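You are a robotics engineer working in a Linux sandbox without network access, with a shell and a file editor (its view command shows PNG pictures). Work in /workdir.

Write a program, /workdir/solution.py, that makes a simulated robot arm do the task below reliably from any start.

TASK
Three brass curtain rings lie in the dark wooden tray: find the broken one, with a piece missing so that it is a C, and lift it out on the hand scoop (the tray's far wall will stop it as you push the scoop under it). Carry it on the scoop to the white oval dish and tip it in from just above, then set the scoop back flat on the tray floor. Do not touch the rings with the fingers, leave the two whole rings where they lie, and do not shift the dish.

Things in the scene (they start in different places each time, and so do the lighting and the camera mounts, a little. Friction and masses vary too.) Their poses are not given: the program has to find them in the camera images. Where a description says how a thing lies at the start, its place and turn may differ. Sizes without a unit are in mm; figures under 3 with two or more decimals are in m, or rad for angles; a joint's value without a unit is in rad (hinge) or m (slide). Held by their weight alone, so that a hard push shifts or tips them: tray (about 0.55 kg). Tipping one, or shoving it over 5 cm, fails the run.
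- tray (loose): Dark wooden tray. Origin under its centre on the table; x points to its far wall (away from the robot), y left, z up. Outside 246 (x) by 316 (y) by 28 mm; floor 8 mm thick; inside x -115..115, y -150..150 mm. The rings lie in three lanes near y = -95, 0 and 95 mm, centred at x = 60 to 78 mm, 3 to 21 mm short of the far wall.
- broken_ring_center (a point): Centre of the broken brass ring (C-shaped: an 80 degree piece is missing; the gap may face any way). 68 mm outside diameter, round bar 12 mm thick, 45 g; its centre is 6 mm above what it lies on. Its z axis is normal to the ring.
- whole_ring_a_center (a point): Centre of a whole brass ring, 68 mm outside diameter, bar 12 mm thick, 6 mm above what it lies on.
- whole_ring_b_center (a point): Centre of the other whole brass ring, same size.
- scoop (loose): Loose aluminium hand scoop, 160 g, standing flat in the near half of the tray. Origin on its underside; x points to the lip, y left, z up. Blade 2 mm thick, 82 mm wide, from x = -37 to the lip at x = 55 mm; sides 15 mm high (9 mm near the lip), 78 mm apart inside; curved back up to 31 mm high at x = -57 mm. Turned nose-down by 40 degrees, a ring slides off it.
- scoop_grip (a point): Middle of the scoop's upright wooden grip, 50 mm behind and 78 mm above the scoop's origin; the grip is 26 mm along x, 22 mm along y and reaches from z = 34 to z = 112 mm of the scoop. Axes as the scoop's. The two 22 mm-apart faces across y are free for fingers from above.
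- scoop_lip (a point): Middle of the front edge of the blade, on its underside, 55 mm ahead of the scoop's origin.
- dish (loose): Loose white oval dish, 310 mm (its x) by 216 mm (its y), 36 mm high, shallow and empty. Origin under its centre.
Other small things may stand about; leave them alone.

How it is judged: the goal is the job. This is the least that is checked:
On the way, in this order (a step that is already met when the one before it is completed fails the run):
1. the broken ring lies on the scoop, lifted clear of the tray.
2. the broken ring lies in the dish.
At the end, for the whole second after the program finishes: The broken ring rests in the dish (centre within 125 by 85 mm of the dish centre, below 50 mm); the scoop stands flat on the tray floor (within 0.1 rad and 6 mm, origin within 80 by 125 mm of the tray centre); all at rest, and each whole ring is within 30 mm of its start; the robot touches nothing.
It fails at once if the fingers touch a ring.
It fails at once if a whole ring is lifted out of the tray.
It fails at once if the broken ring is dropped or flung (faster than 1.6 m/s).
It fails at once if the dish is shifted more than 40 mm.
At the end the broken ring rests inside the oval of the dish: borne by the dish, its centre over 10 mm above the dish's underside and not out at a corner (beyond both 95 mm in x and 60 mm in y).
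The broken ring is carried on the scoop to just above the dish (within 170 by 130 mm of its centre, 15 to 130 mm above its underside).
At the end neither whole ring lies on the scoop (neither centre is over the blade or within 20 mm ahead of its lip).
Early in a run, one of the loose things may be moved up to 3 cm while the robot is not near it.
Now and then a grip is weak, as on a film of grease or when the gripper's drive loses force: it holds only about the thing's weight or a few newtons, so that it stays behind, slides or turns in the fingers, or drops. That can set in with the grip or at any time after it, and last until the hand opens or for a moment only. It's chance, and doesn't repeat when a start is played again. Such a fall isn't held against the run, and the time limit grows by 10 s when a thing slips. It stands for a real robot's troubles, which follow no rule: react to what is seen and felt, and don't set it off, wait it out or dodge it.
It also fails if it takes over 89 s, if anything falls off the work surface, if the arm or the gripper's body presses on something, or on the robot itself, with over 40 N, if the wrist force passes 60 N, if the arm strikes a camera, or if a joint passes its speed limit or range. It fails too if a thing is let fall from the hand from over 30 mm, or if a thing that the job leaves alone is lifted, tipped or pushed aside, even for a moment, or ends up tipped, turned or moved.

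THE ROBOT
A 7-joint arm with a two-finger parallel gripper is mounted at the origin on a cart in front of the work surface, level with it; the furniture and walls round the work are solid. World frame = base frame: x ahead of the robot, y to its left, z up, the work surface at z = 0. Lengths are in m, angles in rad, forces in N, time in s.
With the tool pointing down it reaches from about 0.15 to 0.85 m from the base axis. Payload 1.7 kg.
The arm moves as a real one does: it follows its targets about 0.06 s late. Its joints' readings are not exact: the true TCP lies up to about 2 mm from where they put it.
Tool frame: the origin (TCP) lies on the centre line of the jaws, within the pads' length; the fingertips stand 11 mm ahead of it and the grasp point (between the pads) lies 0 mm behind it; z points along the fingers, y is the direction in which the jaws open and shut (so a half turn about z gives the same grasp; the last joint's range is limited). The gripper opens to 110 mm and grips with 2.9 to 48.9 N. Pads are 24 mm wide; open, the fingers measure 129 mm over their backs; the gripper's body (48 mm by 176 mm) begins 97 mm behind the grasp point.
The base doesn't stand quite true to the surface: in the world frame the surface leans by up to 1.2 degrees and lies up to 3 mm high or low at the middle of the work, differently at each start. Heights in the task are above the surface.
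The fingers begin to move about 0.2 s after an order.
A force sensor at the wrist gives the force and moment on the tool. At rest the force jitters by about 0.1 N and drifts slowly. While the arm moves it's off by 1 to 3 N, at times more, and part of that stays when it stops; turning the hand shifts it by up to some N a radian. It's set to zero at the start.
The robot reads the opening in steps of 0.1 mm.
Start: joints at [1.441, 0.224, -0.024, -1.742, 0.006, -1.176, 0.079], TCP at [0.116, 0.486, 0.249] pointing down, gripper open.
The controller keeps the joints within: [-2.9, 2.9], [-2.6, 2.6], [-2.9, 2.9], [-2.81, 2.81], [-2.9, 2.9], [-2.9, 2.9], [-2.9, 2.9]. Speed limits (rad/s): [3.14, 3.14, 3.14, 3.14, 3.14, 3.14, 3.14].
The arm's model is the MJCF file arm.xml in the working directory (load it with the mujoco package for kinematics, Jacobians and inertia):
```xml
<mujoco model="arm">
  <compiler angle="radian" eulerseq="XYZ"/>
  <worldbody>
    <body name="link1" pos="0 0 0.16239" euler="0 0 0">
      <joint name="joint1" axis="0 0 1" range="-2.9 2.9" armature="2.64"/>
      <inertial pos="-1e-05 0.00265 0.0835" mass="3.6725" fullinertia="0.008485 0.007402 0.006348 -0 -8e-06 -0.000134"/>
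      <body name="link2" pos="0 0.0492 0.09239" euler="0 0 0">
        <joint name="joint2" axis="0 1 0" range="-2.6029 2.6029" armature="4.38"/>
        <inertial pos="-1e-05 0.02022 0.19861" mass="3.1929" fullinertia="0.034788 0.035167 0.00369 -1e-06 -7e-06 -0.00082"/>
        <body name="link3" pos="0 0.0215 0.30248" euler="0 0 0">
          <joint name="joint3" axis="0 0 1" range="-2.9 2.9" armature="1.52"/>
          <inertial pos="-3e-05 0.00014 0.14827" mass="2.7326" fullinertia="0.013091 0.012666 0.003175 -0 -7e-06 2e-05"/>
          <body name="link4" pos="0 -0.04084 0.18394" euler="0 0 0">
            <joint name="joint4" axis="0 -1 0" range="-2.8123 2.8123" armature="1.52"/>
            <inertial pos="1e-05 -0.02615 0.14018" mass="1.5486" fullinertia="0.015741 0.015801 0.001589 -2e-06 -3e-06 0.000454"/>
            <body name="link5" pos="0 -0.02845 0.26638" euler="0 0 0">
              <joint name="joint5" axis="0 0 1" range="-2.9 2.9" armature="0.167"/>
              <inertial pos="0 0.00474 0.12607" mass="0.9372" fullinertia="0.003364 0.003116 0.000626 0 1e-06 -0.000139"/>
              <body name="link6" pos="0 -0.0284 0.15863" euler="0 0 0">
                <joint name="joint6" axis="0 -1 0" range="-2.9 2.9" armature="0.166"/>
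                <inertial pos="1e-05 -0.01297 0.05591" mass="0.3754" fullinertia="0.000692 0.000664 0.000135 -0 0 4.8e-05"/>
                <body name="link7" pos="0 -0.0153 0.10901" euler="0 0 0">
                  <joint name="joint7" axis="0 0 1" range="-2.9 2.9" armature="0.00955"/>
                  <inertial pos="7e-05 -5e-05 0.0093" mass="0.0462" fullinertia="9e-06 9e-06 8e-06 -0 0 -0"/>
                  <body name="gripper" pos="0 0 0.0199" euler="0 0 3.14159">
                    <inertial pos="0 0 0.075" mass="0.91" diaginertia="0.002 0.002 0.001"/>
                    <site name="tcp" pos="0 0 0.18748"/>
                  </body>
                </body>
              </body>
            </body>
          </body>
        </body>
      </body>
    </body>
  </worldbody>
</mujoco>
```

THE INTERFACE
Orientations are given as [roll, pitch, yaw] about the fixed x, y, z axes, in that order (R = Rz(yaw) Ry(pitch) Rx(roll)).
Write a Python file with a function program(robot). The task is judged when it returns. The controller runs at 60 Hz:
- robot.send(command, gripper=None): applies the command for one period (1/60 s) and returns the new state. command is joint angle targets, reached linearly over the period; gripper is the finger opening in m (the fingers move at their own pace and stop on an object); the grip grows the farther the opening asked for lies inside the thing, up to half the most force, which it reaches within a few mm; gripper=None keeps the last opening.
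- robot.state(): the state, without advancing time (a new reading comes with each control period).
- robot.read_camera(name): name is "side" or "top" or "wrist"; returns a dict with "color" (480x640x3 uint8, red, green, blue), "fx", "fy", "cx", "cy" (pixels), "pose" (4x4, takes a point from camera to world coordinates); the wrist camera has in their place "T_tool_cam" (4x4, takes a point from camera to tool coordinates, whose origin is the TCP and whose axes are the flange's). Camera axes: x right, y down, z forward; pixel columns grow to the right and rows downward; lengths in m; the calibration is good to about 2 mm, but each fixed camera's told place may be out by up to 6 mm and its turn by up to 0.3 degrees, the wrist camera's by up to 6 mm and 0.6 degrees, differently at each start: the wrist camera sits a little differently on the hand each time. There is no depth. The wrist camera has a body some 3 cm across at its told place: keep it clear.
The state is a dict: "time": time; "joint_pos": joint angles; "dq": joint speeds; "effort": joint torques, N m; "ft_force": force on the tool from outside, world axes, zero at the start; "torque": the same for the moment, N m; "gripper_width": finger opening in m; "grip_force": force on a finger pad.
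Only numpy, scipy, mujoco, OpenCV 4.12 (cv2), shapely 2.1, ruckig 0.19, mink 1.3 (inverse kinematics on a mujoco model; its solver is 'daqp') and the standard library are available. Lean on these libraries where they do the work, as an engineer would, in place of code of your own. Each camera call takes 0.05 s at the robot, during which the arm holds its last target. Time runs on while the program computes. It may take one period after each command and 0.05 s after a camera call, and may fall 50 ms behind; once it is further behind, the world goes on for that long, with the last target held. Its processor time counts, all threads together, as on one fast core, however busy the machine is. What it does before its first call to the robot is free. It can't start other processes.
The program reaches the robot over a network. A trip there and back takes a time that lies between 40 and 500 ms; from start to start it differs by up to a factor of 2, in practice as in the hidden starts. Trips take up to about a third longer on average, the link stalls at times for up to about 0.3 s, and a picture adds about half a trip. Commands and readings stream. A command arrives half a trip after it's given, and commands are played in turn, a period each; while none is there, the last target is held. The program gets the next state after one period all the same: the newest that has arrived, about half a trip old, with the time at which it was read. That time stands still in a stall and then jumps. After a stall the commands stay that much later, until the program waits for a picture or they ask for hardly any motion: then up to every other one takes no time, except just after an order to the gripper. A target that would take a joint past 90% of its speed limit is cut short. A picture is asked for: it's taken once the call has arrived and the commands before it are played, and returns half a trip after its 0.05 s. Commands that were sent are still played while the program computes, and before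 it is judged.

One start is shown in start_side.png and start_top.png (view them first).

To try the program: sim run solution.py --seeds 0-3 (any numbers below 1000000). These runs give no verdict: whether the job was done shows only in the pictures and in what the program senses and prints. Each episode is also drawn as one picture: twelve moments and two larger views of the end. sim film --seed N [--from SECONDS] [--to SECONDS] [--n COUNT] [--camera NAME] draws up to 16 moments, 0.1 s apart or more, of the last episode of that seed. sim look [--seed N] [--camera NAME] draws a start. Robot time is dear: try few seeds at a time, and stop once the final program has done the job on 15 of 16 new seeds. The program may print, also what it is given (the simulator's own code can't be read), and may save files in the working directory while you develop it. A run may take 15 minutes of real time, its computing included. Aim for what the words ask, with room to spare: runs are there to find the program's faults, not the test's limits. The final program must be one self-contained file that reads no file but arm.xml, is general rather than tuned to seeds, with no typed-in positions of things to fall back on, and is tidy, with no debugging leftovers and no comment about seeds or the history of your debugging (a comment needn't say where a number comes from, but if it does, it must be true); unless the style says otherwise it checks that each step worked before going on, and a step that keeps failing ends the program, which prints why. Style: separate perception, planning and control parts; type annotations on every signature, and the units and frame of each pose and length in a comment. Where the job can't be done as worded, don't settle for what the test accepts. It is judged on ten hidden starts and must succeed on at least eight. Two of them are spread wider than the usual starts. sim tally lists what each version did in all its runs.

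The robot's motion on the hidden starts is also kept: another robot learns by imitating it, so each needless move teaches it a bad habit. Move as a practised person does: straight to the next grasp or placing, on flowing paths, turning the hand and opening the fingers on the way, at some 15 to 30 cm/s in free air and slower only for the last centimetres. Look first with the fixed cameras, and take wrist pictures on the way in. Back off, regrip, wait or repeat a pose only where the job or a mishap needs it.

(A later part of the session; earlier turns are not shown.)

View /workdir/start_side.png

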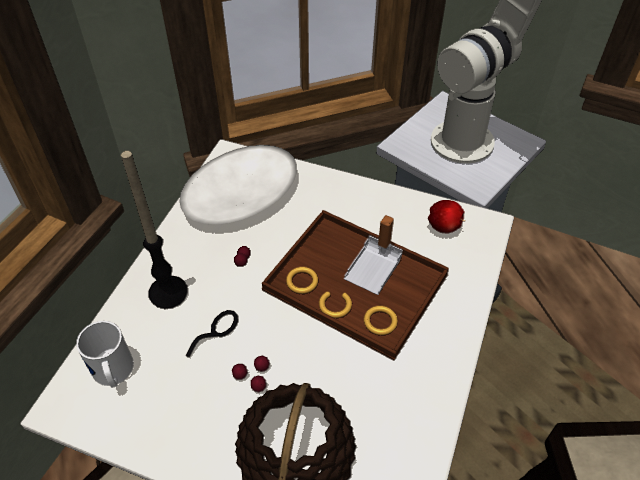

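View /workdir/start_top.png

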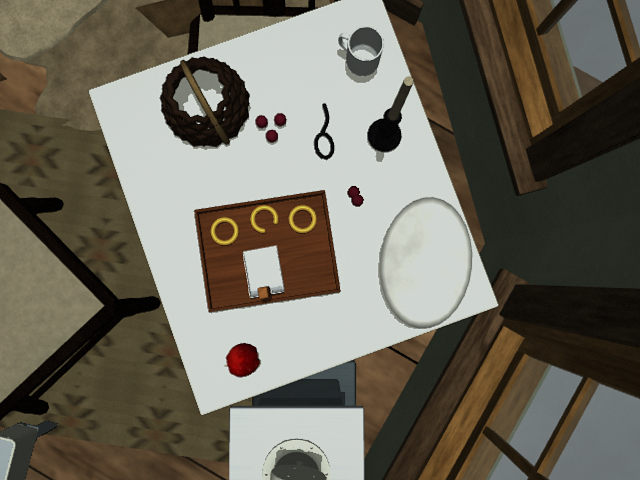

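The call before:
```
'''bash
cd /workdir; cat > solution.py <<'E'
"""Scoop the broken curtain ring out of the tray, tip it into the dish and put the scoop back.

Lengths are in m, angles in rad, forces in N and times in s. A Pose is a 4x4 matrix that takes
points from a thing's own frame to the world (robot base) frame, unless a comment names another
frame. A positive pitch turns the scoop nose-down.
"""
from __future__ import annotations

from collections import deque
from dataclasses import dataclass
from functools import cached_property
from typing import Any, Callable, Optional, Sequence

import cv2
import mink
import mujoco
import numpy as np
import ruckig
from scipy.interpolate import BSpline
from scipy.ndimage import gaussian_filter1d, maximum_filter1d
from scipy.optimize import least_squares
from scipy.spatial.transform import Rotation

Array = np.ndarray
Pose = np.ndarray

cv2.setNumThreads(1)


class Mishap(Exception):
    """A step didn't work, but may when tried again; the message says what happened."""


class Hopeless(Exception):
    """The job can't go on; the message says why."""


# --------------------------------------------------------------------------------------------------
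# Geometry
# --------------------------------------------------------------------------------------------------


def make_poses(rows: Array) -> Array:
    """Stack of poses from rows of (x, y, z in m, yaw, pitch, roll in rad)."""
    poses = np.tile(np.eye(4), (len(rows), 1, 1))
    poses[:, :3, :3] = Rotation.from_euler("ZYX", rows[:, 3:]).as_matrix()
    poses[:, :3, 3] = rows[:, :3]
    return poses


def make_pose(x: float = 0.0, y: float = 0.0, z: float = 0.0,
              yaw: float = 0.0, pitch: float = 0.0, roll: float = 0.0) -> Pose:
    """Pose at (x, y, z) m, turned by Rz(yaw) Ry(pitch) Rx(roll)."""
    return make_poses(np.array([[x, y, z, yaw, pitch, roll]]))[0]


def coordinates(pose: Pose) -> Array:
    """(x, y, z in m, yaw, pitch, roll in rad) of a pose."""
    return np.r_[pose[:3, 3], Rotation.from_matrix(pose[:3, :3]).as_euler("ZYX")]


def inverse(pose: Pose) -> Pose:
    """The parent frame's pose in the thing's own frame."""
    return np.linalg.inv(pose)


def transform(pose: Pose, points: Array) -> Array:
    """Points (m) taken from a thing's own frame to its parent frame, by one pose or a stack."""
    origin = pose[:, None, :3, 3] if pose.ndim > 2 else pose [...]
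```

        white = ((view.greyness > 0.6) & (view.brightness > np.log(80))).astype(np.float32)
        x, y, _ = transform(inverse(self.tray), WORKSPACE[:3, 3])
        table = self.tray @ make_pose(x, y, yaw=-coordinates(self.tray)[3])
        dish, score = search_outline(view, view.brightness, DISH_OUTLINE, table, WORKSPACE_HALF,
                                     0.005, np.radians(np.arange(-90, 90, 10)), white)
        if score > 0.48:
            self.dish = dish

    def flat_scoop(self, view: View, like: Pose) -> tuple[Pose, float]:
        """Best fit, and its support, of a scoop flat on the tray floor and headed like a pose."""
        yaws = coordinates(inverse(self.tray) @ like)[3] + np.radians(np.arange(-45, 46, 5))
        guess, _ = search_outline(view, view.greyness, SCOOP_OUTLINE, self.floor, (0.078, 0.120),
                                  0.003, yaws)
        return fit_outline(view, view.greyness, SCOOP_OUTLINE, guess,
                           (0.005, 0.005, 1e-4, 0.1, 1e-4, 1e-4), (5, 2))

    def loose_scoop(self, view: View, near: Pose) -> Optional[Pose]:
        """The pose of a scoop near a given one, flat or tilted, in the tray or out of it."""
        flat, flat_support = self.flat_scoop(view, near)
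        if flat_support > 0.9:
            return flat
        free, support = fit_outline(view, view.greyness, SCOOP_OUTLINE, flat,
                                    (0.005, 0.005, 0.008, 0.1, 0.15, 0.1), (8, 4, 2))
        _, _, z, _, pitch, roll = coordinates(inverse(flat) @ free)
        if flat_support > 0.65 and abs(z) < 0.004 and np.hypot(pitch, roll) < 0.05:
            return flat
        if support > 0.65:
            return free
        x, y, _, yaw, _, _ = coordinates(inverse(self.tray) @ near)
        level = self.tray @ make_pose(x, y, yaw=yaw)
        grip = view.project(transform(level, np.array([SCOOP_GRIP_X, 0.0, SCOOP_GRIP_TOP])))
        blobs = find_grip_blobs(view, self.tray)
        for blob in sorted(blobs, key=lambda blob: np.linalg.norm(blob.mean(axis=0) - grip))[:2]:
            scoop, score = locate_by_grip(view, blob, level)
            if score > 0.14:
                return scoop
        return None

    def held_scoop(self, view: View, in_hand: Pose) -> tuple[Optional[Pose], bool]:
        """The scoop in the tool frame, seen against the tray, and whether it slipped from in_hand."""
        tool, pivot = view.pose @ inverse(self.mount), make_pose(*inverse(in_hand)[:3, 3])
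        expected = tool @ in_hand
        tight = (0.001, 0.001, 0.0002, 0.03, 0.015, 0.005)
        loose = (0.005, 0.001, 0.005, 0.03, 0.08, 0.005)

        def fit(guess: Pose, spread: Sequence[float]) -> tuple[Pose, float]:
            return fit_outline(view, view.greyness, SCOOP_OUTLINE, guess, spread, (8, 4, 2), pivot)

        scoop, support = fit(expected, loose)
        ahead, _, raised = (inverse(expected @ LIP) @ scoop @ LIP)[:3, 3]
        if support > 0.62 and abs(ahead) < 0.007 and -0.005 < raised < 0.01:
            return inverse(tool) @ (fit(expected, tight)[0] if raised < 0.004 else scoop), False
        slips = np.mgrid[-0.016:0.017:0.004, 0:1, -0.052:0.017:0.004, 0:1, -0.4:0.95:0.05, 0:1]
        guesses = expected @ pivot @ make_poses(slips.reshape(6, -1).T) @ inverse(pivot)
        fits = [fit(guess, loose) for guess in rank_poses(view, view.greyness, SCOOP_OUTLINE, guesses)[:5]]
        scoop, support = max(fits, key=lambda found: found[1])
        return (inverse(tool) @ scoop if support > 0.62 else None), True

    def ring_on_scoop(self, view: View, scoop: Pose) -> bool:
        """Whether a ring lies on the blade, far enough in to be carried."""
        rings = find_rings(view, scoop @ make_pose(0.012, 0.0, BLADE), (0.044, 0.020))
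        places = [transform(inverse(scoop), ring.centre) for ring in rings if ring.cover > 0.55]
        return any(x < SCOOP_LIP_X - 0.012 and abs(y) < 0.014 for x, y, _ in places)

    def ring_in_dish(self, view: View) -> bool:
        """Whether a ring lies well inside the dish's oval."""
        if self.dish is None:
            return False
        bottom = self.dish @ make_pose(z=0.010)
        return any(np.linalg.norm(transform(inverse(bottom), ring.centre)[:2] / DISH_AXES) < 0.75
                   for ring in find_rings(view, bottom, (0.12, 0.08)))


# --------------------------------------------------------------------------------------------------
# Planning
# --------------------------------------------------------------------------------------------------

PERIOD = 1 / 60       # s
TRAVEL_SPEED = 0.28   # m/s
CORNERING = 1.5       # m/s^2, the most sideways acceleration in a bend
TURN_RADIUS = 0.25    # m of path that one rad of turning counts as
DIG_PITCH = 0.10      # keeps the lip, not the heel, on the floor
CARRY_PITCH = -0.12   # keeps the ring on the blade
TIP_PITCH = 0.79
CARRY_HEIGHT = 0.105  # m, of the lip above the table: even a dangling scoop clears the rims
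# The tool in the scoop frame. Leaning back lets the camera see ahead, and eases the tipping.
GRASP = make_pose(SCOOP_GRIP_X, 0.0, 0.072, pitch=-0.2, roll=np.pi)


@dataclass(frozen=True)
class Move:
    """A smooth path that ends at the last pose and rounds the corners at those before it."""
    poses: Sequence[Pose]
    speed: float = TRAVEL_SPEED  # m/s
    slow_length: float = 0.0     # m at the end of the path ...
    slow_speed: float = 0.05     # ... that are driven at this many m/s


def speed_profile(length: float, move: Move) -> Array:
    """Jerk-limited distances (m) along a path of a length (m), one per period, from rest to rest."""
    stages = [(length, 0.0, move.speed)]
    if move.slow_length > 0.0:
        stages = [(length, 0.0, move.slow_speed)]
        if length > move.slow_length + move.slow_speed / 5:
            stages.insert(0, (length - move.slow_length, move.slow_speed, move.speed))
    planner, request = ruckig.Ruckig(1), ruckig.InputParameter(1)
    request.max_acceleration, request.max_jerk = [1.0], [6.0]
    request.current_position, request.current_velocity = [0.0], [0.0]
    distances, clock = [], PERIOD
    for end, end_speed, top_speed in stages:
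        request.target_position, request.target_velocity = [end], [end_speed]
        request.max_velocity = [top_speed]
        stage = ruckig.Trajectory(1)
        planner.calculate(request, stage)
        while clock < stage.duration:
            distances.append(stage.at_time(clock)[0][0])
            clock += PERIOD
        clock -= stage.duration
        request.current_position, request.current_velocity = [end], [end_speed]
    return np.r_[distances, length]


def timed_path(start: Pose, guide: Pose, move: Move) -> Array:
    """Tool poses, one per period, from a start pose; guide (in the tool frame) follows the move."""
    knots = np.array([coordinates(pose) for pose in (start @ guide, *move.poses)])
    knots[:, 3:] = np.unwrap(knots[:, 3:], axis=0)
    degree = min(2, len(knots) - 1)
    spans = np.r_[[0.0] * degree, np.linspace(0.0, 1.0, len(knots) - degree + 1), [1.0] * degree]
    spline, grid = BSpline(spans, knots, degree), np.linspace(0.0, 1.0, 400)
    rows = spline(grid)
    hops = np.diff((make_poses(rows) @ inverse(guide))[:, :3, 3], axis=0)
    turns = np.linalg.norm(np.diff(rows[:, 3:], axis=0), axis=1)
    strides = np.maximum(np.linalg.norm(hops, axis=1), TURN_RADIUS * turns) + 1e-9
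    # Tight bends count as longer than they are, so that they are driven more slowly.
    bends = np.linalg.norm(np.gradient(hops / strides[:, None], axis=0), axis=1) / strides
    from_rest = np.minimum(np.cumsum(strides), np.cumsum(strides[::-1])[::-1])
    speeds = np.minimum(move.speed, np.sqrt(from_rest))
    stretch = np.clip(speeds * np.sqrt(bends / CORNERING), 1.0, 2.5)
    distance = np.r_[0.0, np.cumsum(strides * gaussian_filter1d(maximum_filter1d(stretch, 15), 15))]
    travelled = speed_profile(distance[-1], move)
    return make_poses(spline(np.interp(travelled, distance, grid))) @ inverse(guide)


def backed_off(tool: Pose, distance: float) -> Pose:
    """The tool pose drawn back along the fingers by a distance (m)."""
    return tool @ make_pose(z=-distance)


def raised_to(pose: Pose, height: float) -> Pose:
    """The pose moved straight up to a world height (m), unless it is higher already."""
    return make_pose(z=max(height - pose[2, 3], 0.0)) @ pose


def plan_approach(scoop: Pose) -> Move:
    """Tool: to where the wrist camera overlooks the scoop, in line with its grip."""
    return Move([backed_off(scoop @ GRASP, 0.10)])


def plan_lookout(tool: Pose, near: Pose, table: float) -> Move:
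    """Tool: up to where the wrist camera overlooks the table (world height in m) around a pose."""
    x, y, _, yaw, _, _ = coordinates(near)
    lookout = backed_off(make_pose(x, y, table, yaw) @ make_pose(x=-0.04) @ GRASP, 0.16)
    return Move([raised_to(tool, lookout[2, 3]), lookout])


def plan_reach(tool: Pose, scoop: Pose) -> Move:
    """Tool: line up with the grip above its top, and come down around it."""
    grasp = scoop @ GRASP
    height = -transform(inverse(grasp), tool[:3, 3])[2]
    return Move([backed_off(grasp, gap) for gap in (0.08, 0.05) if gap < height] + [grasp], 0.18)


@dataclass(frozen=True)
class Lane:
    """A straight run along the tray floor that pushes the broken ring to a wall."""
    frame: Pose    # on the floor at the tray's middle, x towards that wall
    half: Array    # m, the floor's half sizes along the frame's x and y
    ring: Array    # m, xy of the broken ring's centre in the frame
    others: Array  # m, the same for the whole rings

    @staticmethod
    def towards(heading: float, floor: Pose, ring: Array, others: Array) -> Lane:
        """The run to the wall at a heading (rad); it and the rings' xy (m) are in the floor frame."""
        turn = make_pose(yaw=heading)
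        axes = turn[:2, :2]
        return Lane(floor @ turn, np.abs(TRAY_INSIDE @ axes), ring @ axes, others @ axes)

    @cached_property
    def y(self) -> float:
        """The run's y (m): in line with the ring, but off the other rings and the side walls."""
        offsets = self.ring[1] - self.others[:, 1]
        overlaps = np.clip(SCOOP_HALF_WIDTH + RING_OUTSIDE + 0.003 - np.abs(offsets), 0.0, 0.004)
        limit = self.half[1] - SCOOP_HALF_WIDTH - 0.003
        return float(np.clip(self.ring[1] + np.sign(offsets) @ overlaps, -limit, limit))

    @property
    def start(self) -> float:
        """The x (m) at which the lip comes down behind the ring."""
        return self.ring[0] - RING_OUTSIDE - 0.012

    def pitch(self, x: float) -> float:
        """Pitch with the lip on the floor at x (m); steeper where the back overhangs the wall."""
        room = x + self.half[0]
        if room > SCOOP_LIP_X - SCOOP_BACK_X + 0.004:
            return DIG_PITCH
        return float(np.arctan2(TRAY_RIM - TRAY_FLOOR + 0.008, min(room, 0.09)))

    def obstruction(self) -> float:
        """How far (m) whole rings reach into the run; a steep start counts as some more."""
        reach = SCOOP_HALF_WIDTH + RING_OUTSIDE - 0.004 - np.abs(self.others[:, 1] - self.y)
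        in_path = np.maximum(reach, 0.0) @ (self.others[:, 0] > self.start - 0.15)
        steepness = self.pitch(self.start)
        return in_path + steepness / 1000 + max(steepness - 0.55, 0.0) / 20

    def is_entered(self, lip: Pose) -> bool:
        """Whether the lip is on the floor in the run already, at or under the ring."""
        x, y, z, yaw, _, _ = coordinates(inverse(self.frame) @ lip)
        return (self.start < x < min(self.ring[0] + 0.015, self.half[0] - 0.02) and z < 0.005
                and abs(y - self.y) < 0.008 and abs(yaw) < 0.1)

    def lip(self, x: float, z: float, pitch: float) -> Pose:
        """Lip pose on the run at x, and z above the floor (m)."""
        return self.frame @ make_pose(x, self.y, z, pitch=pitch)


def choose_heading(floor: Pose, ring: Array, others: Array) -> float:
    """Heading (rad, floor frame) of the push: at the far wall, unless a stray ring needs a side wall."""
    return min((0.0, np.pi / 2, -np.pi / 2), key=lambda heading: (
        Lane.towards(heading, floor, ring, others).obstruction() + 0.002 * abs(heading)))


def plan_line_up(lane: Lane, lip: Pose) -> Move:
    """Lip: to just above the floor, a little short of the ring.

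    Where the way is free it never goes down, so a scoop that has slid can't be pressed on the floor.
    """
    x, y, z, yaw, pitch, roll = coordinates(inverse(lane.frame) @ lip)
    reach = SCOOP_HALF_WIDTH + RING_OUTSIDE
    passed = np.abs(lane.others[:, 1] - (y + lane.y) / 2) < abs(y - lane.y) / 2 + reach
    goal = min([lane.ring[0], *lane.others[passed, 0]]) - RING_OUTSIDE - 0.012
    on_floor = z < 0.012 and abs(y) < lane.half[1] and abs(yaw) < 0.5 and abs(roll) < 0.05
    if on_floor and pitch < DIG_PITCH + 0.02 and lane.pitch(goal) == DIG_PITCH and x < goal + 0.007:
        return Move([lane.frame @ make_pose(x, y, 0.009, yaw, max(pitch, 0.0)),
                     lane.lip(goal, 0.009, DIG_PITCH)], 0.22)
    above, low = (lane.lip(lane.start, height, lane.pitch(lane.start)) for height in (0.07, 0.025))
    return Move([raised_to(lip, above[2, 3]), above, low], 0.2)


def plan_push(lane: Lane, lip: Pose) -> Move:
    """Lip: down to the floor and along it, under the ring, until just short of the wall.

    It aims a little into the floor: the scoop gives in the fingers, which keeps the lip down.
    """
    x = transform(inverse(lane.frame), lip[:3, 3])[0]
    if not lane.is_entered(lip):
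        x = min(x, lane.start + 0.004)
    poses = [lane.lip(x + ahead, -0.001, lane.pitch(x)) for ahead in (0.002, 0.012)]
    if lane.pitch(x) > DIG_PITCH:
        clear = SCOOP_LIP_X - SCOOP_BACK_X + 0.018 - lane.half[0]
        poses += [lane.lip(clear, -0.001, lane.pitch(clear - 0.04)),
                  lane.lip(clear + 0.02, -0.001, DIG_PITCH)]
    return Move([*poses, lane.lip(lane.half[0] - 0.006, -0.002, DIG_PITCH)], 0.08, 0.05, 0.06)


def plan_lift(lip: Pose) -> Move:
    """Lip: up until the scoop, nose-up, is clear of the tray's rim."""
    x, y, z, yaw, _, roll = coordinates(lip)
    level = make_pose(x, y, z, yaw, 0.0, roll)
    return Move([level @ make_pose(-0.001, 0.0, 0.020),
                 level @ make_pose(-0.006, 0.0, 0.040, pitch=CARRY_PITCH)], 0.18)


def tipping_place(dish: Pose) -> Pose:
    """Level frame at the dish's underside, from above which the ring slides to the dish's middle.

    It faces away from the robot's base, so the hand stays above the dish and in the arm's plane.
    """
    x, y, z = dish[:3, 3]
    setback = np.clip(np.hypot(x, y) - 0.66, 0.04, 0.07)
    return make_pose(x, y, z, yaw=np.arctan2(y, x)) @ make_pose(x=-setback)


def plan_delivery(lip: Pose, dish: Pose) -> Move:
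    """Lip: up, across to the dish, down into it, and nose-down."""
    place = tipping_place(dish)
    above = place @ make_pose(z=CARRY_HEIGHT, pitch=CARRY_PITCH)
    above[:2, 3] += 0.12 * (lip[:2, 3] - above[:2, 3])
    tipping = [place @ make_pose(z=z, pitch=pitch)
               for z, pitch in ((0.042, 0.08), (0.030, 0.35), (0.030, TIP_PITCH))]
    return Move([raised_to(lip, above[2, 3]), above, *tipping], TRAVEL_SPEED, 0.16, 0.2)


def plan_steeper_tip(lip: Pose) -> Move:
    """Lip: back, up and further nose-down, to free a ring that hasn't left the blade."""
    return Move([lip @ make_pose(-0.012, 0.0, -0.004, pitch=0.15)], 0.05)


def fits_in_tray(floor: Pose, scoop: Pose) -> bool:
    """Whether a scoop standing at the pose is inside the tray's walls."""
    corners = box_corners((SCOOP_BACK_X, -SCOOP_HALF_WIDTH, 0.0), (SCOOP_LIP_X, SCOOP_HALF_WIDTH, 0.0))
    reach = np.abs(transform(inverse(floor) @ scoop, corners)[:, :2])
    return bool(np.all(reach < np.add(TRAY_INSIDE, 0.002)))


def choose_resting_place(floor: Pose, near: Pose, rings: Sequence[Array]) -> Pose:
    """The scoop pose on the floor nearest to a pose, clear of walls and rings (m, floor frame xy)."""
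    places = np.mgrid[-0.045:0.046:0.005, -0.1:0.101:0.005].reshape(2, -1).T
    cost = np.linalg.norm(places - transform(inverse(floor), near[:3, 3])[:2], axis=1)
    cost += 2 * np.maximum(np.abs(places[:, 1]) - 0.08, 0.0)
    for ring in rings:
        outside = np.abs(ring - places) - (SCOOP_LIP_X, SCOOP_HALF_WIDTH)
        gap = np.linalg.norm(np.maximum(outside, 0.0), axis=1) - RING_OUTSIDE
        cost += 100 * np.maximum(0.012 - gap, 0.0)
    return floor @ make_pose(*places[np.argmin(cost)])


def plan_return(tool: Pose, place: Pose, height: float) -> Move:
    """Tool: levelling the scoop on the way, to a height (m) above a resting place (a scoop pose)."""
    hover = place @ make_pose(z=height) @ GRASP
    cruise = max(hover[2, 3], (place @ GRASP)[2, 3] + CARRY_HEIGHT - 0.015)
    x, y, z, yaw, pitch, roll = coordinates(tool)
    outbound = make_pose(x, y, max(z, cruise), yaw, (pitch + coordinates(hover)[4]) / 2, roll)
    inbound = raised_to(hover, cruise)
    inbound[:2, 3] += 0.15 * (tool[:2, 3] - hover[:2, 3])
    return Move([outbound, inbound, hover])


def plan_set_down(tool: Pose, in_hand: Pose, place: Pose) -> Move:
    """Tool: down until the scoop (in_hand, in the tool frame) stands at a place (a scoop pose).

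    One that has swung nose-down in the fingers lands on its lip and is rolled flat about it.
    """
    droop = min(coordinates(inverse(place) @ tool @ in_hand)[4], coordinates(GRASP @ in_hand)[4])
    droop = droop if droop > 0.06 else 0.0
    landing = place @ LIP @ make_pose(z=0.0005)
    touching = landing @ make_pose(pitch=droop) @ inverse(in_hand @ LIP)
    x, _, z = inverse(in_hand)[:3, 3]
    pinch = np.array([x, 0.0, (z - PAD_TIP_Z + min(SCOOP_GRIP_TOP, z - PAD_ROOT_Z)) / 2])
    pinches = [transform(landing @ make_pose(pitch=share * droop) @ inverse(LIP), pinch)
               for share in ((1.0, 0.5, 0.0) if droop else (1.0,))]
    poses = [make_pose(*(point - pinches[0])) @ touching for point in pinches]
    if tool[2, 3] > touching[2, 3] + 0.025:
        poses.insert(0, make_pose(z=0.025) @ touching)
    return Move(poses, 0.18, 0.008 + np.linalg.norm(pinches[-1] - pinches[0]), 0.04 + 0.05 * droop)


# --------------------------------------------------------------------------------------------------
# Control
# --------------------------------------------------------------------------------------------------

OPEN = 0.060     # m, finger opening around the scoop's grip
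SEAT = 0.020     # m, squeezes hard enough to square the grip between the pads
HOLD = 0.0216    # m, some 15 N: firm, yet the scoop gives before it presses hard on anything
WEAK_GRIP = 8.0  # N
NO_GRIP = 0.05   # N


class Arm:
    """Drives the tool along paths, and watches the wrist force and the grip meanwhile."""

    def __init__(self, robot: Any) -> None:
        model = mujoco.MjModel.from_xml_path("arm.xml")
        self.commanded, self.measured = mink.Configuration(model), mink.Configuration(model)
        self.task = mink.FrameTask("tcp", "site", position_cost=1.0, orientation_cost=0.5)
        self.elbow = mink.PostureTask(model, cost=[0, 0, 0.03, 0, 0, 0, 0], gain=0.01)
        self.elbow.set_target(np.zeros(model.nq))  # keeps the arm in one upright plane
        speeds = {model.joint(index).name: 2.4 for index in range(model.njnt)}  # rad/s
        self.limits = [mink.ConfigurationLimit(model, min_distance_from_limits=0.03),
                       mink.VelocityLimit(model, speeds)]
        self.robot = robot
        self.commanded.update(robot.state()["joint_pos"])
        self.opening: Optional[float] = None  # m, as last ordered
        self.least_grip = 0.0                 # N; a move stops if the grip falls below it

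    def target(self) -> Pose:
        """The tool pose last commanded."""
        return self.commanded.get_transform_frame_to_world("tcp", "site").as_matrix()

    def tool_pose(self) -> Pose:
        """The tool pose by the newest joint readings."""
        self.measured.update(self.robot.state()["joint_pos"])
        return self.measured.get_transform_frame_to_world("tcp", "site").as_matrix()

    def grip_force(self) -> float:
        """The newest force (N) on a pad."""
        return self.robot.state()["grip_force"]

    def send(self, opening: Optional[float]) -> dict[str, Any]:
        """Send the commanded joints for one period, and a finger opening (m) if it is a new one."""
        order = None if opening == self.opening else opening
        self.opening = self.opening if opening is None else opening
        return self.robot.send(self.commanded.q, order)

    def step(self, tool: Pose, opening: Optional[float] = None) -> dict[str, Any]:
        """Command a tool pose, and a finger opening (m) if given, for one period."""
        self.task.set_target(mink.SE3.from_matrix(tool))
        for _ in range(2):
            velocity = mink.solve_ik(self.commanded, [self.task, self.elbow], PERIOD / 2, "daqp",
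                                     damping=2e-5, limits=self.limits)
            self.commanded.integrate_inplace(velocity, PERIOD / 2)
        return self.send(opening)

    def follow(self, move: Move, guide: Pose = IDENTITY, opening: Optional[float] = None,
               lead: float = np.inf, force_limit: float = 9.0) -> None:
        """Drive a move of the guide frame (a pose in the tool frame).

        The finger opening (m) is ordered lead seconds before the end. A sudden force above the
        limit (N), or a grip that gives way, stops the move with a Mishap.
        """
        path = timed_path(self.target(), guide, move)
        forces = deque([self.robot.state()["ft_force"]] * 40, maxlen=40)
        grips = deque([np.inf] * 3, maxlen=3)
        for index, tool in enumerate(path):
            state = self.step(tool, opening if (len(path) - index) * PERIOD <= lead else None)
            forces.append(state["ft_force"])
            grips.append(state["grip_force"])
            recent = np.array(forces)
            if np.linalg.norm(np.median(recent[-5:], axis=0) - recent[:20].mean(axis=0)) > force_limit:
                for pose in timed_path(self.target(), IDENTITY, Move([self.tool_pose()])):
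                    self.step(pose)  # the commands ran ahead: back to where it was felt
                raise Mishap("the hand met something")
            if max(grips) < self.least_grip:
                for ahead in (1, 2, 2, 3, 3):
                    self.step(path[min(index + ahead, len(path) - 1)])  # brake along the path
                raise Mishap("the grip gave way")
        if np.linalg.norm(self.target()[:3, 3] - path[-1, :3, 3]) > 0.01:
            raise Mishap("the place is out of the arm's reach")

    def wait_until(self, done: Callable[[dict[str, Any]], bool], timeout: float,
                   opening: Optional[float] = None) -> bool:
        """Hold still, ordering an opening (m) if given, until the state passes a test or time is up."""
        return any(done(self.send(opening)) for _ in range(round(timeout / PERIOD)))

    def feels_something(self) -> bool:
        """Whether anything is between the closed fingers."""
        return self.wait_until(lambda state: state["grip_force"] > NO_GRIP, 0.2)

    def release(self) -> None:
        """Open the fingers, and wait until they are off the scoop's grip."""
        self.least_grip = 0.0
        if not self.wait_until(lambda state: state["gripper_width"] > HOLD + 0.003, 2.0, OPEN):
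            raise Mishap("the fingers didn't open")


# --------------------------------------------------------------------------------------------------
# The job
# --------------------------------------------------------------------------------------------------

MAX_MISHAPS = 5


class Job:
    """The steps of the job, each checked, and the way back to them after a mishap."""

    def __init__(self, robot: Any) -> None:
        self.arm = Arm(robot)
        self.eyes = Eyes(robot, self.arm.tool_pose)
        self.scoop: Pose = IDENTITY          # where the scoop stood when last out of the hand
        self.in_hand: Optional[Pose] = None  # the scoop in the tool frame, while it is held
        self.loaded = False                  # whether the broken ring lies on the scoop
        self.delivered = False               # whether the broken ring lies in the dish

    def run(self) -> None:
        """Do the job, or raise Hopeless."""
        self.survey()
        for mishaps in range(MAX_MISHAPS + 1):
            try:
                if mishaps:
                    self.recover()
                else:
                    self.approach()
                self.carry_on()
                return
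            except Mishap as mishap:
                print(f"mishap: {mishap}")
        raise Hopeless("too many mishaps")

    def carry_on(self) -> None:
        """Do what is left of the job, starting with the scoop held or just seen under the hand."""
        if self.in_hand is None and not (self.delivered and self.scoop_is_back()):
            self.pick_up()
        if not self.delivered:
            if not self.loaded:
                self.scoop_ring()
            self.lift()
            self.deliver()
        if self.in_hand is not None:
            self.put_down()
        self.withdraw()

    # Steps

    def survey(self) -> None:
        """Find the tray, the rings and the scoop from above."""
        eyes = self.eyes
        for _ in range(3):
            view = eyes.fixed_view("top")
            if eyes.find_tray(view) and eyes.sort_rings(view):
                self.scoop, support = eyes.flat_scoop(view, eyes.tray)
                if support > 0.55:
                    return
        raise Hopeless("no tray with the scoop, one broken and two whole rings is in sight")

    def approach(self) -> None:
        """Bring the open hand above the scoop and look at it from there."""
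        self.arm.follow(plan_approach(self.scoop), opening=OPEN)
        self.look_at_loose_scoop()

    def pick_up(self) -> None:
        """Take the scoop by its grip, and look for the dish while the fingers close."""
        arm, eyes = self.arm, self.eyes
        arm.follow(plan_reach(arm.target(), self.scoop), opening=SEAT, lead=0.25)
        if eyes.dish is None:
            eyes.update_dish(eyes.fixed_view("top"))
        if not arm.wait_until(lambda state: state["grip_force"] > NO_GRIP
                              and abs(state["gripper_width"] - HOLD) < 0.0015, 1.5):
            raise Mishap("the fingers didn't close on the scoop's grip")
        x, _, z, _, pitch, _ = coordinates(inverse(self.scoop) @ arm.tool_pose())
        self.in_hand = inverse(make_pose(x, 0.0, z, 0.0, pitch, np.pi))  # the pads centre and square it
        if not arm.wait_until(lambda state: state["grip_force"] > WEAK_GRIP, 0.35):
            raise Mishap("the grip is weak")
        arm.least_grip = WEAK_GRIP

    def scoop_ring(self) -> None:
        """Line the scoop up behind the broken ring and push it under."""
        eyes = self.eyes
        heading = choose_heading(eyes.floor, eyes.broken_ring, eyes.whole_rings)
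        lane = Lane.towards(heading, eyes.floor, eyes.broken_ring, eyes.whole_rings)
        if not lane.is_entered(self.lip()):
            self.move_lip(plan_line_up(lane, self.lip()))
            if lane.pitch(lane.start) == DIG_PITCH:  # any steeper, and the scoop hides the ring
                eyes.update_rings(self.check_hold())
                if eyes.broken_ring is None:
                    raise Mishap("the broken ring is not in front of the scoop")
                lane = Lane.towards(heading, eyes.floor, eyes.broken_ring, eyes.whole_rings)
        self.move_lip(plan_push(lane, self.lip()))

    def lift(self) -> None:
        """Raise the scoop clear, and check that the ring came with it."""
        if self.lip()[2, 3] > self.eyes.tray[2, 3] + DISH_RIM:
            return
        self.move_lip(plan_lift(self.lip()))
        view = self.check_hold() if self.is_over_tray() else self.eyes.wrist_view()
        self.loaded = self.eyes.ring_on_scoop(view, self.arm.tool_pose() @ self.in_hand)
        if not self.loaded:
            raise Mishap("the ring is not on the scoop")
        self.eyes.broken_ring = None

    def deliver(self) -> None:
        """Carry the ring to the dish, tip it in, and check that it lies there."""
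        eyes = self.eyes
        if eyes.dish is None:
            eyes.update_dish(eyes.fixed_view("side"))
        if eyes.dish is None:
            raise Hopeless("the dish is not in sight")
        self.move_lip(plan_delivery(self.lip(), eyes.dish))
        view = eyes.wrist_view()
        if eyes.ring_on_scoop(view, self.arm.tool_pose() @ self.in_hand):
            self.move_lip(plan_steeper_tip(self.lip()))
            view = eyes.wrist_view()
        self.loaded = eyes.ring_on_scoop(view, self.arm.tool_pose() @ self.in_hand)
        self.delivered = not self.loaded and eyes.ring_in_dish(view)
        if not self.delivered:
            raise Mishap("the ring is not seen in the dish")

    def put_down(self) -> None:
        """Bring the scoop back above the tray, and stand it on the floor."""
        place = self.resting_place(self.lip())
        self.arm.follow(plan_return(self.arm.target(), place, 0.065), opening=HOLD)
        self.check_hold()
        self.set_down(self.resting_place(place))

    def set_down(self, place: Pose) -> None:
        """Stand the scoop at a place (a scoop pose) and let go of it."""
        self.arm.least_grip = 0.0
        self.arm.follow(plan_set_down(self.arm.target(), self.in_hand, place), force_limit=15.0)
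        self.scoop, self.in_hand = place, None
        self.arm.release()

    def withdraw(self) -> None:
        """Draw the hand off the grip, and check that the scoop stands where it belongs."""
        if self.arm.target()[2, 3] < (self.scoop @ GRASP)[2, 3] + 0.08:
            self.arm.follow(Move([backed_off(self.arm.target(), 0.09)]))
            self.look_at_loose_scoop()
        if not self.scoop_is_back():
            raise Mishap("the scoop doesn't stand flat and clear on the tray floor")

    # Checks

    def look_at_loose_scoop(self) -> None:
        """With the open hand near the scoop, measure it and find the broken ring."""
        view = self.eyes.wrist_view()
        if self.is_over_tray():
            self.eyes.update_tray(view)
        scoop = self.eyes.loose_scoop(view, self.scoop)
        if scoop is None:
            raise Mishap("the scoop is not where it should be")
        self.scoop = scoop
        if not self.find_broken_ring(view, scoop):
            raise Hopeless("the broken ring is not on the scoop, in the tray or in the dish")

    def find_broken_ring(self, view: View, scoop: Pose) -> bool:
        """Look for it on the scoop, in the tray and in the dish; the fixed cameras help if need be."""
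        eyes = self.eyes
        eyes.update_rings(view)
        self.loaded = not self.delivered and eyes.ring_on_scoop(view, scoop)
        if self.loaded or self.delivered:
            eyes.broken_ring = None
            return True
        for camera in (None, "side", "top"):
            if camera:
                view = eyes.fixed_view(camera)
                eyes.update_rings(view)
            self.delivered = eyes.broken_ring is None and eyes.ring_in_dish(view)
            if self.delivered or eyes.broken_ring is not None:
                return True
        return False

    def check_hold(self) -> View:
        """Take a wrist picture over the tray, and measure the tray and the scoop in the fingers."""
        view = self.eyes.wrist_view()
        self.eyes.update_tray(view)
        in_hand, slipped = self.eyes.held_scoop(view, self.in_hand)
        if slipped:
            raise Mishap("the scoop slipped in the fingers")
        self.in_hand = in_hand
        return view

    def scoop_is_back(self) -> bool:
        """Whether the loose scoop stands flat, well inside the tray, with no ring on or at its blade."""
        scoop = inverse(self.eyes.floor) @ self.scoop
        x, y, z, _, pitch, roll = coordinates(scoop)
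        rings = transform(inverse(scoop), np.c_[self.eyes.whole_rings, [0.0, 0.0]])
        return (abs(x) < 0.07 and abs(y) < 0.115 and abs(z) < 0.004 and np.hypot(pitch, roll) < 0.05
                and all(ahead > SCOOP_LIP_X + 0.028 or abs(aside) > 0.06 for ahead, aside, _ in rings))

    # Recovery

    def recover(self) -> None:
        """Get back to a sound hold of the scoop, or to having it loose and seen under the hand."""
        if self.in_hand is not None and not self.arm.feels_something():
            self.scoop, self.in_hand = self.arm.tool_pose() @ inverse(GRASP), None
        if self.in_hand is None:
            self.find_fallen_scoop()
            return
        view = self.eyes.wrist_view()
        if self.hold_is_sound(view):
            self.arm.least_grip = WEAK_GRIP
        else:
            self.stand_slipped_scoop(view)
            self.look_at_loose_scoop()

    def hold_is_sound(self, view: View) -> bool:
        """Whether the grip is firm, the scoop sits as it did, and the ring is accounted for."""
        if self.arm.grip_force() < WEAK_GRIP:
            return False
        scoop = self.arm.tool_pose() @ self.in_hand
        if not self.is_over_tray():
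            return self.loaded and self.eyes.ring_on_scoop(view, scoop)
        _, slipped = self.eyes.held_scoop(view, self.in_hand)
        return not slipped and self.find_broken_ring(view, scoop)

    def stand_slipped_scoop(self, view: View) -> None:
        """Stand the scoop in the tray, however it now sits in the fingers, and let go of it."""
        arm, eyes = self.arm, self.eyes
        arm.least_grip = NO_GRIP
        for height in (0.075, 0.11, None):
            in_hand = eyes.held_scoop(view, self.in_hand)[0] if self.is_over_tray() else None
            if in_hand is not None:
                self.in_hand, scoop = in_hand, arm.tool_pose() @ in_hand
                eyes.update_tray(view)
                x, y, z, yaw, _, _ = coordinates(inverse(eyes.floor) @ scoop @ LIP)
                below = eyes.floor @ make_pose(x, y, yaw=yaw) @ inverse(LIP)
                if z < 0.01 and fits_in_tray(eyes.floor, below):
                    self.set_down(below)
                    return
                if z > TRAY_RIM - TRAY_FLOOR + 0.004 or height is None:
                    self.find_broken_ring(view, scoop)
                    self.set_down(self.resting_place(scoop))
                    return
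            if height is not None:
                place = self.resting_place(eyes.floor @ make_pose(x=-0.02))
                arm.follow(plan_return(arm.target(), place, height if self.is_over_tray() else 0.11),
                           opening=HOLD)
                view = eyes.wrist_view()
        raise Hopeless("the scoop can't be made out in the fingers")

    def find_fallen_scoop(self) -> None:
        """Open and raise the hand, find the scoop near where it was, and approach it."""
        self.arm.release()
        self.arm.follow(plan_lookout(self.arm.target(), self.scoop, self.eyes.tray[2, 3]))
        scoop = self.eyes.loose_scoop(self.eyes.wrist_view(), self.scoop)
        if scoop is None:
            raise Hopeless("the scoop is not in sight, or doesn't stand upright")
        self.scoop = scoop
        self.approach()

    # Helpers

    def lip(self) -> Pose:
        """Where the held scoop's lip is commanded to be."""
        return self.arm.target() @ self.in_hand @ LIP

    def move_lip(self, move: Move) -> None:
        """Drive the held scoop's lip along a move."""
        self.arm.follow(move, self.in_hand @ LIP, HOLD)

    def is_over_tray(self) -> bool:
        """Whether the scoop, loose or in the hand, has the tray's floor under it."""
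        scoop = self.scoop if self.in_hand is None else self.arm.target() @ inverse(GRASP)
        place = transform(inverse(self.eyes.tray), scoop[:3, 3])[:2]
        return bool(np.all(np.abs(place) < np.subtract(TRAY_INSIDE, 0.03)))

    def resting_place(self, near: Pose) -> Pose:
        """The free place for the scoop on the tray floor that is nearest to a pose."""
        eyes = self.eyes
        stray = [] if eyes.broken_ring is None else [eyes.broken_ring]
        return choose_resting_place(eyes.floor, near, [*eyes.whole_rings, *stray])


def program(robot: Any) -> None:
    """Do the job, and print how it ended."""
    try:
        Job(robot).run()
        print("done: the broken ring lies in the dish and the scoop is back in the tray")
    except Hopeless as reason:
        print(f"stopped: {reason}")
E
python - <<'E'
s=open('/workdir/dev.py').read()
s=s.replace("def program(robot,fault=None):\n    r=Log(robot,fault)\n",'''import numpy as np
def c(p): return (solution.coordinates(p)*[1000,1000,1000,57.3,57.3,57.3]).round(1).tolist()
def trace(r):
    S=solution
    def wrap(cls,name,show):
        f=getattr(cls,name)
        def g(self,*a,**k):
            o=f(self,*a,**k);t=show(self,a,o)
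            if t is not None: print(f"  {r.state()['time']:.1f} {name}",t)
            return o
        setattr(cls,name,g)
    wrap(S.Eyes,'held_scoop',lambda s,a,o:(None if o[0] is None else c(S.inverse(a[1])@o[0]),o[1]))
    wrap(S.Eyes,'loose_scoop',lambda s,a,o:'none' if o is None else c(S.inverse(s.floor)@o))
    wrap(S.Job,'find_broken_ring',lambda s,a,o:(o,s.loaded,s.delivered,None if s.eyes.broken_ring is None else s.eyes.broken_ring.round(3).tolist(),s.eyes.whole_rings.round(3).tolist(),c(s.eyes.tray)[:2]))
def program(robot,fault=None):
    r=Log(robot,fault);trace(r)
''')
s=s.replace("        p=s.r.read_camera(n);s.P","""        p=s.r.read_camera(n)
        if not s.P and SHIFT: p['pose']=solution.make_pose(*SHIFT)@p['pose']
        s.P""").replace("class Log:","SHIFT=None\nclass Log:")
open('/workdir/dev.py','w').write(s)
E
mk(){ cat > f_$1.py <<E
import sys; sys.path.insert(0,'.')
import dev
dev.SHIFT=${3:-None}
def program(robot): dev.program(robot,$2)
E
}
mk a "(5,25,0.02195,10**4,1)"; mk b "(4,45,0.02195,10**4,1)" "(.021,.021)"; mk c "(6,40,0.02195,40,1)" "(-.028,.01)"; mk d "(5,110,0.023,10**4,0)" "(0,-.03)"
for x in a:14 b:31 c:32 d:24; do sim run f_${x%:*}.py --seeds ${x#*:} | grep -v "1 run"; done
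```

```text
seed 14: ran (33.61 s, 0.47 s of it while the program computed)
  peaks (forces smoothed over 0.04 s; joint_speed as a share of its limit): {'wrist_N': 4.7, 'joint_speed': 0.66}
  printed:
      3.4 loose_scoop [-45.1, -36.3, -0.0, 4.4, -0.0, -0.0]
      3.4 find_broken_ring (True, False, False, [0.068, 0.095], [[0.071, 0.0], [0.071, -0.093]], [630.3, 64.5])
      6.0 held_scoop ([-0.1, -0.4, -0.4, -0.4, 0.3, -0.0], False)
      8.6 held_scoop ([0.7, 0.3, 0.4, 0.3, -0.5, -0.0], False)
    mishap: the ring is not seen in the dish
      14.8 held_scoop ([-25.1, 0.1, -37.6, 0.1, 21.7, 0.1], True)
      14.8 find_broken_ring (True, False, False, [-0.079, -0.05], [[0.072, 0.0], [0.072, -0.093]], [629.8, 63.2])
      17.4 loose_scoop [-47.9, 40.3, -0.1, -0.1, 0.0, -0.0]
      17.4 find_broken_ring (True, False, False, [-0.08, -0.049], [[0.071, 0.001], [0.071, -0.093]], [630.0, 62.9])
      21.1 held_scoop ([-0.0, -0.1, -0.3, 0.0, 0.3, -0.0], False)
      24.5 held_scoop ([0.7, 0.0, 0.5, -0.0, -0.5, -0.0], False)
      29.8 held_scoop ([-0.0, 0.1, -0.2, -0.1, 0.1, 0.0], False)
      32.1 loose_scoop [-44.2, -81.2, -0.0, 0.0, 0.0, -0.0]
      32.1 find_broken_ring (True, False, True, None, [[0.071, 0.0], [0.071, -0.093]], [629.7, 63.6])
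    done: the broken ring lies in the dish and the scoop is back in the tray
    logs/r20981261.pkl [0.2, 3.3, 4.6, 6.0, 8.6, 12.1, 12.4, 14.7, 17.4, 21.1, 24.5, 27.6, 29.8, 32.1] low [4.72] [27.03] 404
seed 14 drawn, picture: /workdir/pics/film_71_14.png
seed 31: ran (23.39 s, 0.62 s of it while the program computed)
  peaks (forces smoothed over 0.04 s; joint_speed as a share of its limit): {'wrist_N': 5.71, 'joint_speed': 0.41}
  printed:
      3.1 loose_scoop [-46.8, -45.5, 0.0, -5.4, -0.0, -0.0]
      3.1 find_broken_ring (True, False, False, [0.073, 0.001], [[0.064, 0.094], [0.077, -0.099]], [542.5, 145.1])
      5.7 held_scoop ([0.1, -0.4, -0.3, -0.3, 0.2, -0.0], False)
      8.4 held_scoop ([-27.8, 0.1, -15.8, 0.3, 21.8, 0.1], True)
    mishap: the scoop slipped in the fingers
      8.9 held_scoop ([-28.8, 0.1, -16.2, 0.2, 21.1, 0.1], True)
      8.9 held_scoop ([-28.8, 0.1, -16.2, 0.2, 21.1, 0.1], True)
      10.8 loose_scoop [13.8, 1.3, -0.0, 0.6, 0.0, 0.0]
      10.8 find_broken_ring (True, False, False, [0.059, -0.003], [[0.064, 0.094], [0.077, -0.098]], [542.7, 144.3])
      14.2 held_scoop ([0.9, -0.0, 0.5, -0.1, -0.6, 0.0], False)
      19.3 held_scoop ([-0.4, 0.0, -0.2, 0.0, 0.2, 0.0], False)
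      21.9 loose_scoop [-44.9, -80.4, 0.0, -0.2, 0.0, -0.0]
      21.9 find_broken_ring (True, False, True, None, [[0.064, 0.094], [0.077, -0.099]], [541.6, 144.7])
    done: the broken ring lies in the dish and the scoop is back in the tray
    logs/r21017483.pkl [0.3, 3.0, 4.5, 5.7, 8.3, 8.8, 10.8, 14.2, 17.3, 19.3, 21.9] low [4.61] [10.31] 141
seed 31 drawn, picture: /workdir/pics/film_72_31.png
seed 32: ran (20.06 s, 0.71 s of it while the program computed)
  peaks (forces smoothed over 0.04 s; joint_speed as a share of its limit): {'wrist_N': 18.36, 'joint_speed': 0.4}
  printed:
      3.1 loose_scoop [-47.8, -83.0, 0.0, 1.2, -0.0, 0.0]
      3.1 find_broken_ring (True, False, False, [0.075, 0.095], [[0.071, -0.092], [0.072, 0.003]], [552.9, 101.6])
      6.1 held_scoop ([0.1, -0.3, -0.3, -0.4, 0.3, -0.0], False)
      8.8 held_scoop ([1.3, 0.1, 0.7, 0.2, -0.9, -0.1], False)
      14.7 held_scoop ([-13.1, 0.1, -9.2, 0.1, 12.8, 0.0], True)
    mishap: the scoop slipped in the fingers
      15.2 held_scoop ([-13.1, 0.1, -9.2, 0.1, 12.7, 0.0], True)
      15.3 held_scoop ([-13.1, 0.1, -9.2, 0.1, 12.7, 0.0], True)
      15.3 find_broken_ring (True, False, True, None, [[0.071, -0.092], [0.072, 0.003]], [552.7, 100.9])
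      17.4 loose_scoop [-51.4, -79.8, -0.0, -0.0, 0.0, -0.0]
      17.4 find_broken_ring (True, False, True, None, [[0.071, -0.092], [0.072, 0.003]], [553.0, 100.6])
      18.6 loose_scoop [-51.4, -79.8, -0.0, 0.1, 0.0, -0.0]
      18.6 find_broken_ring (True, False, True, None, [[0.07, -0.092], [0.072, 0.003]], [552.0, 100.6])
    done: the broken ring lies in the dish and the scoop is back in the tray
    logs/r21058164.pkl [0.2, 3.0, 4.5, 6.1, 8.8, 12.4, 14.6, 15.1, 17.4, 18.6] low [4.58] [14.12] 42
seed 32 drawn, picture: /workdir/pics/film_73_32.png
seed 24: ran (25.29 s, 0.98 s of it while the program computed)
  peaks (forces smoothed over 0.04 s; joint_speed as a share of its limit): {'wrist_N': 3.22, 'joint_speed': 0.43}
  printed:
      3.4 loose_scoop [-47.4, -22.9, -0.0, 1.5, 0.0, -0.0]
      3.4 find_broken_ring (True, False, False, [0.07, -0.001], [[0.073, 0.097], [0.076, -0.1]], [518.5, 79.9])
      6.0 held_scoop ([-0.4, -0.3, -1.0, -0.8, 1.0, -0.0], False)
      8.7 held_scoop ([1.8, 0.2, 1.1, 0.7, -1.2, -0.1], False)
    mishap: the grip gave way
    mishap: the grip gave way
      14.4 loose_scoop [37.5, -360.3, -0.9, -19.9, 2.3, 9.7]
      16.0 loose_scoop [31.0, -352.4, -1.3, -23.3, 2.3, 7.4]
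      16.0 find_broken_ring (True, False, True, None, [[0.073, 0.097], [0.079, -0.096]], [519.5, 79.5])
      19.6 held_scoop ([1.0, -1.3, 12.8, -2.1, 2.0, 0.0], True)
    mishap: the scoop slipped in the fingers
      20.2 held_scoop ([1.0, -1.3, 12.8, -2.2, 2.0, 0.0], True)
      20.2 held_scoop ([1.0, -1.3, 12.8, -2.2, 2.0, 0.0], True)
      20.2 find_broken_ring (True, False, True, None, [[0.073, 0.097], [0.079, -0.096]], [517.9, 78.8])
      22.6 loose_scoop [-25.7, -79.9, -0.1, 0.6, 0.0, -0.0]
      22.6 find_broken_ring (True, False, True, None, [[0.073, 0.097], [0.077, -0.099]], [518.2, 78.6])
      23.8 loose_scoop [-25.6, -80.0, 0.0, 0.6, -0.0, -0.0]
      23.8 find_broken_ring (True, False, True, None, [[0.073, 0.097], [0.077, -0.099]], [516.7, 78.7])
    done: the broken ring lies in the dish and the scoop is back in the tray
    logs/r21112179.pkl [0.3, 3.3, 4.8, 6.0, 8.7, 11.6, 14.2, 15.8, 19.5, 20.1, 22.6, 23.8] low [6.58] [11.03] 2
seed 24 drawn, picture: /workdir/pics/film_74_24.png
```

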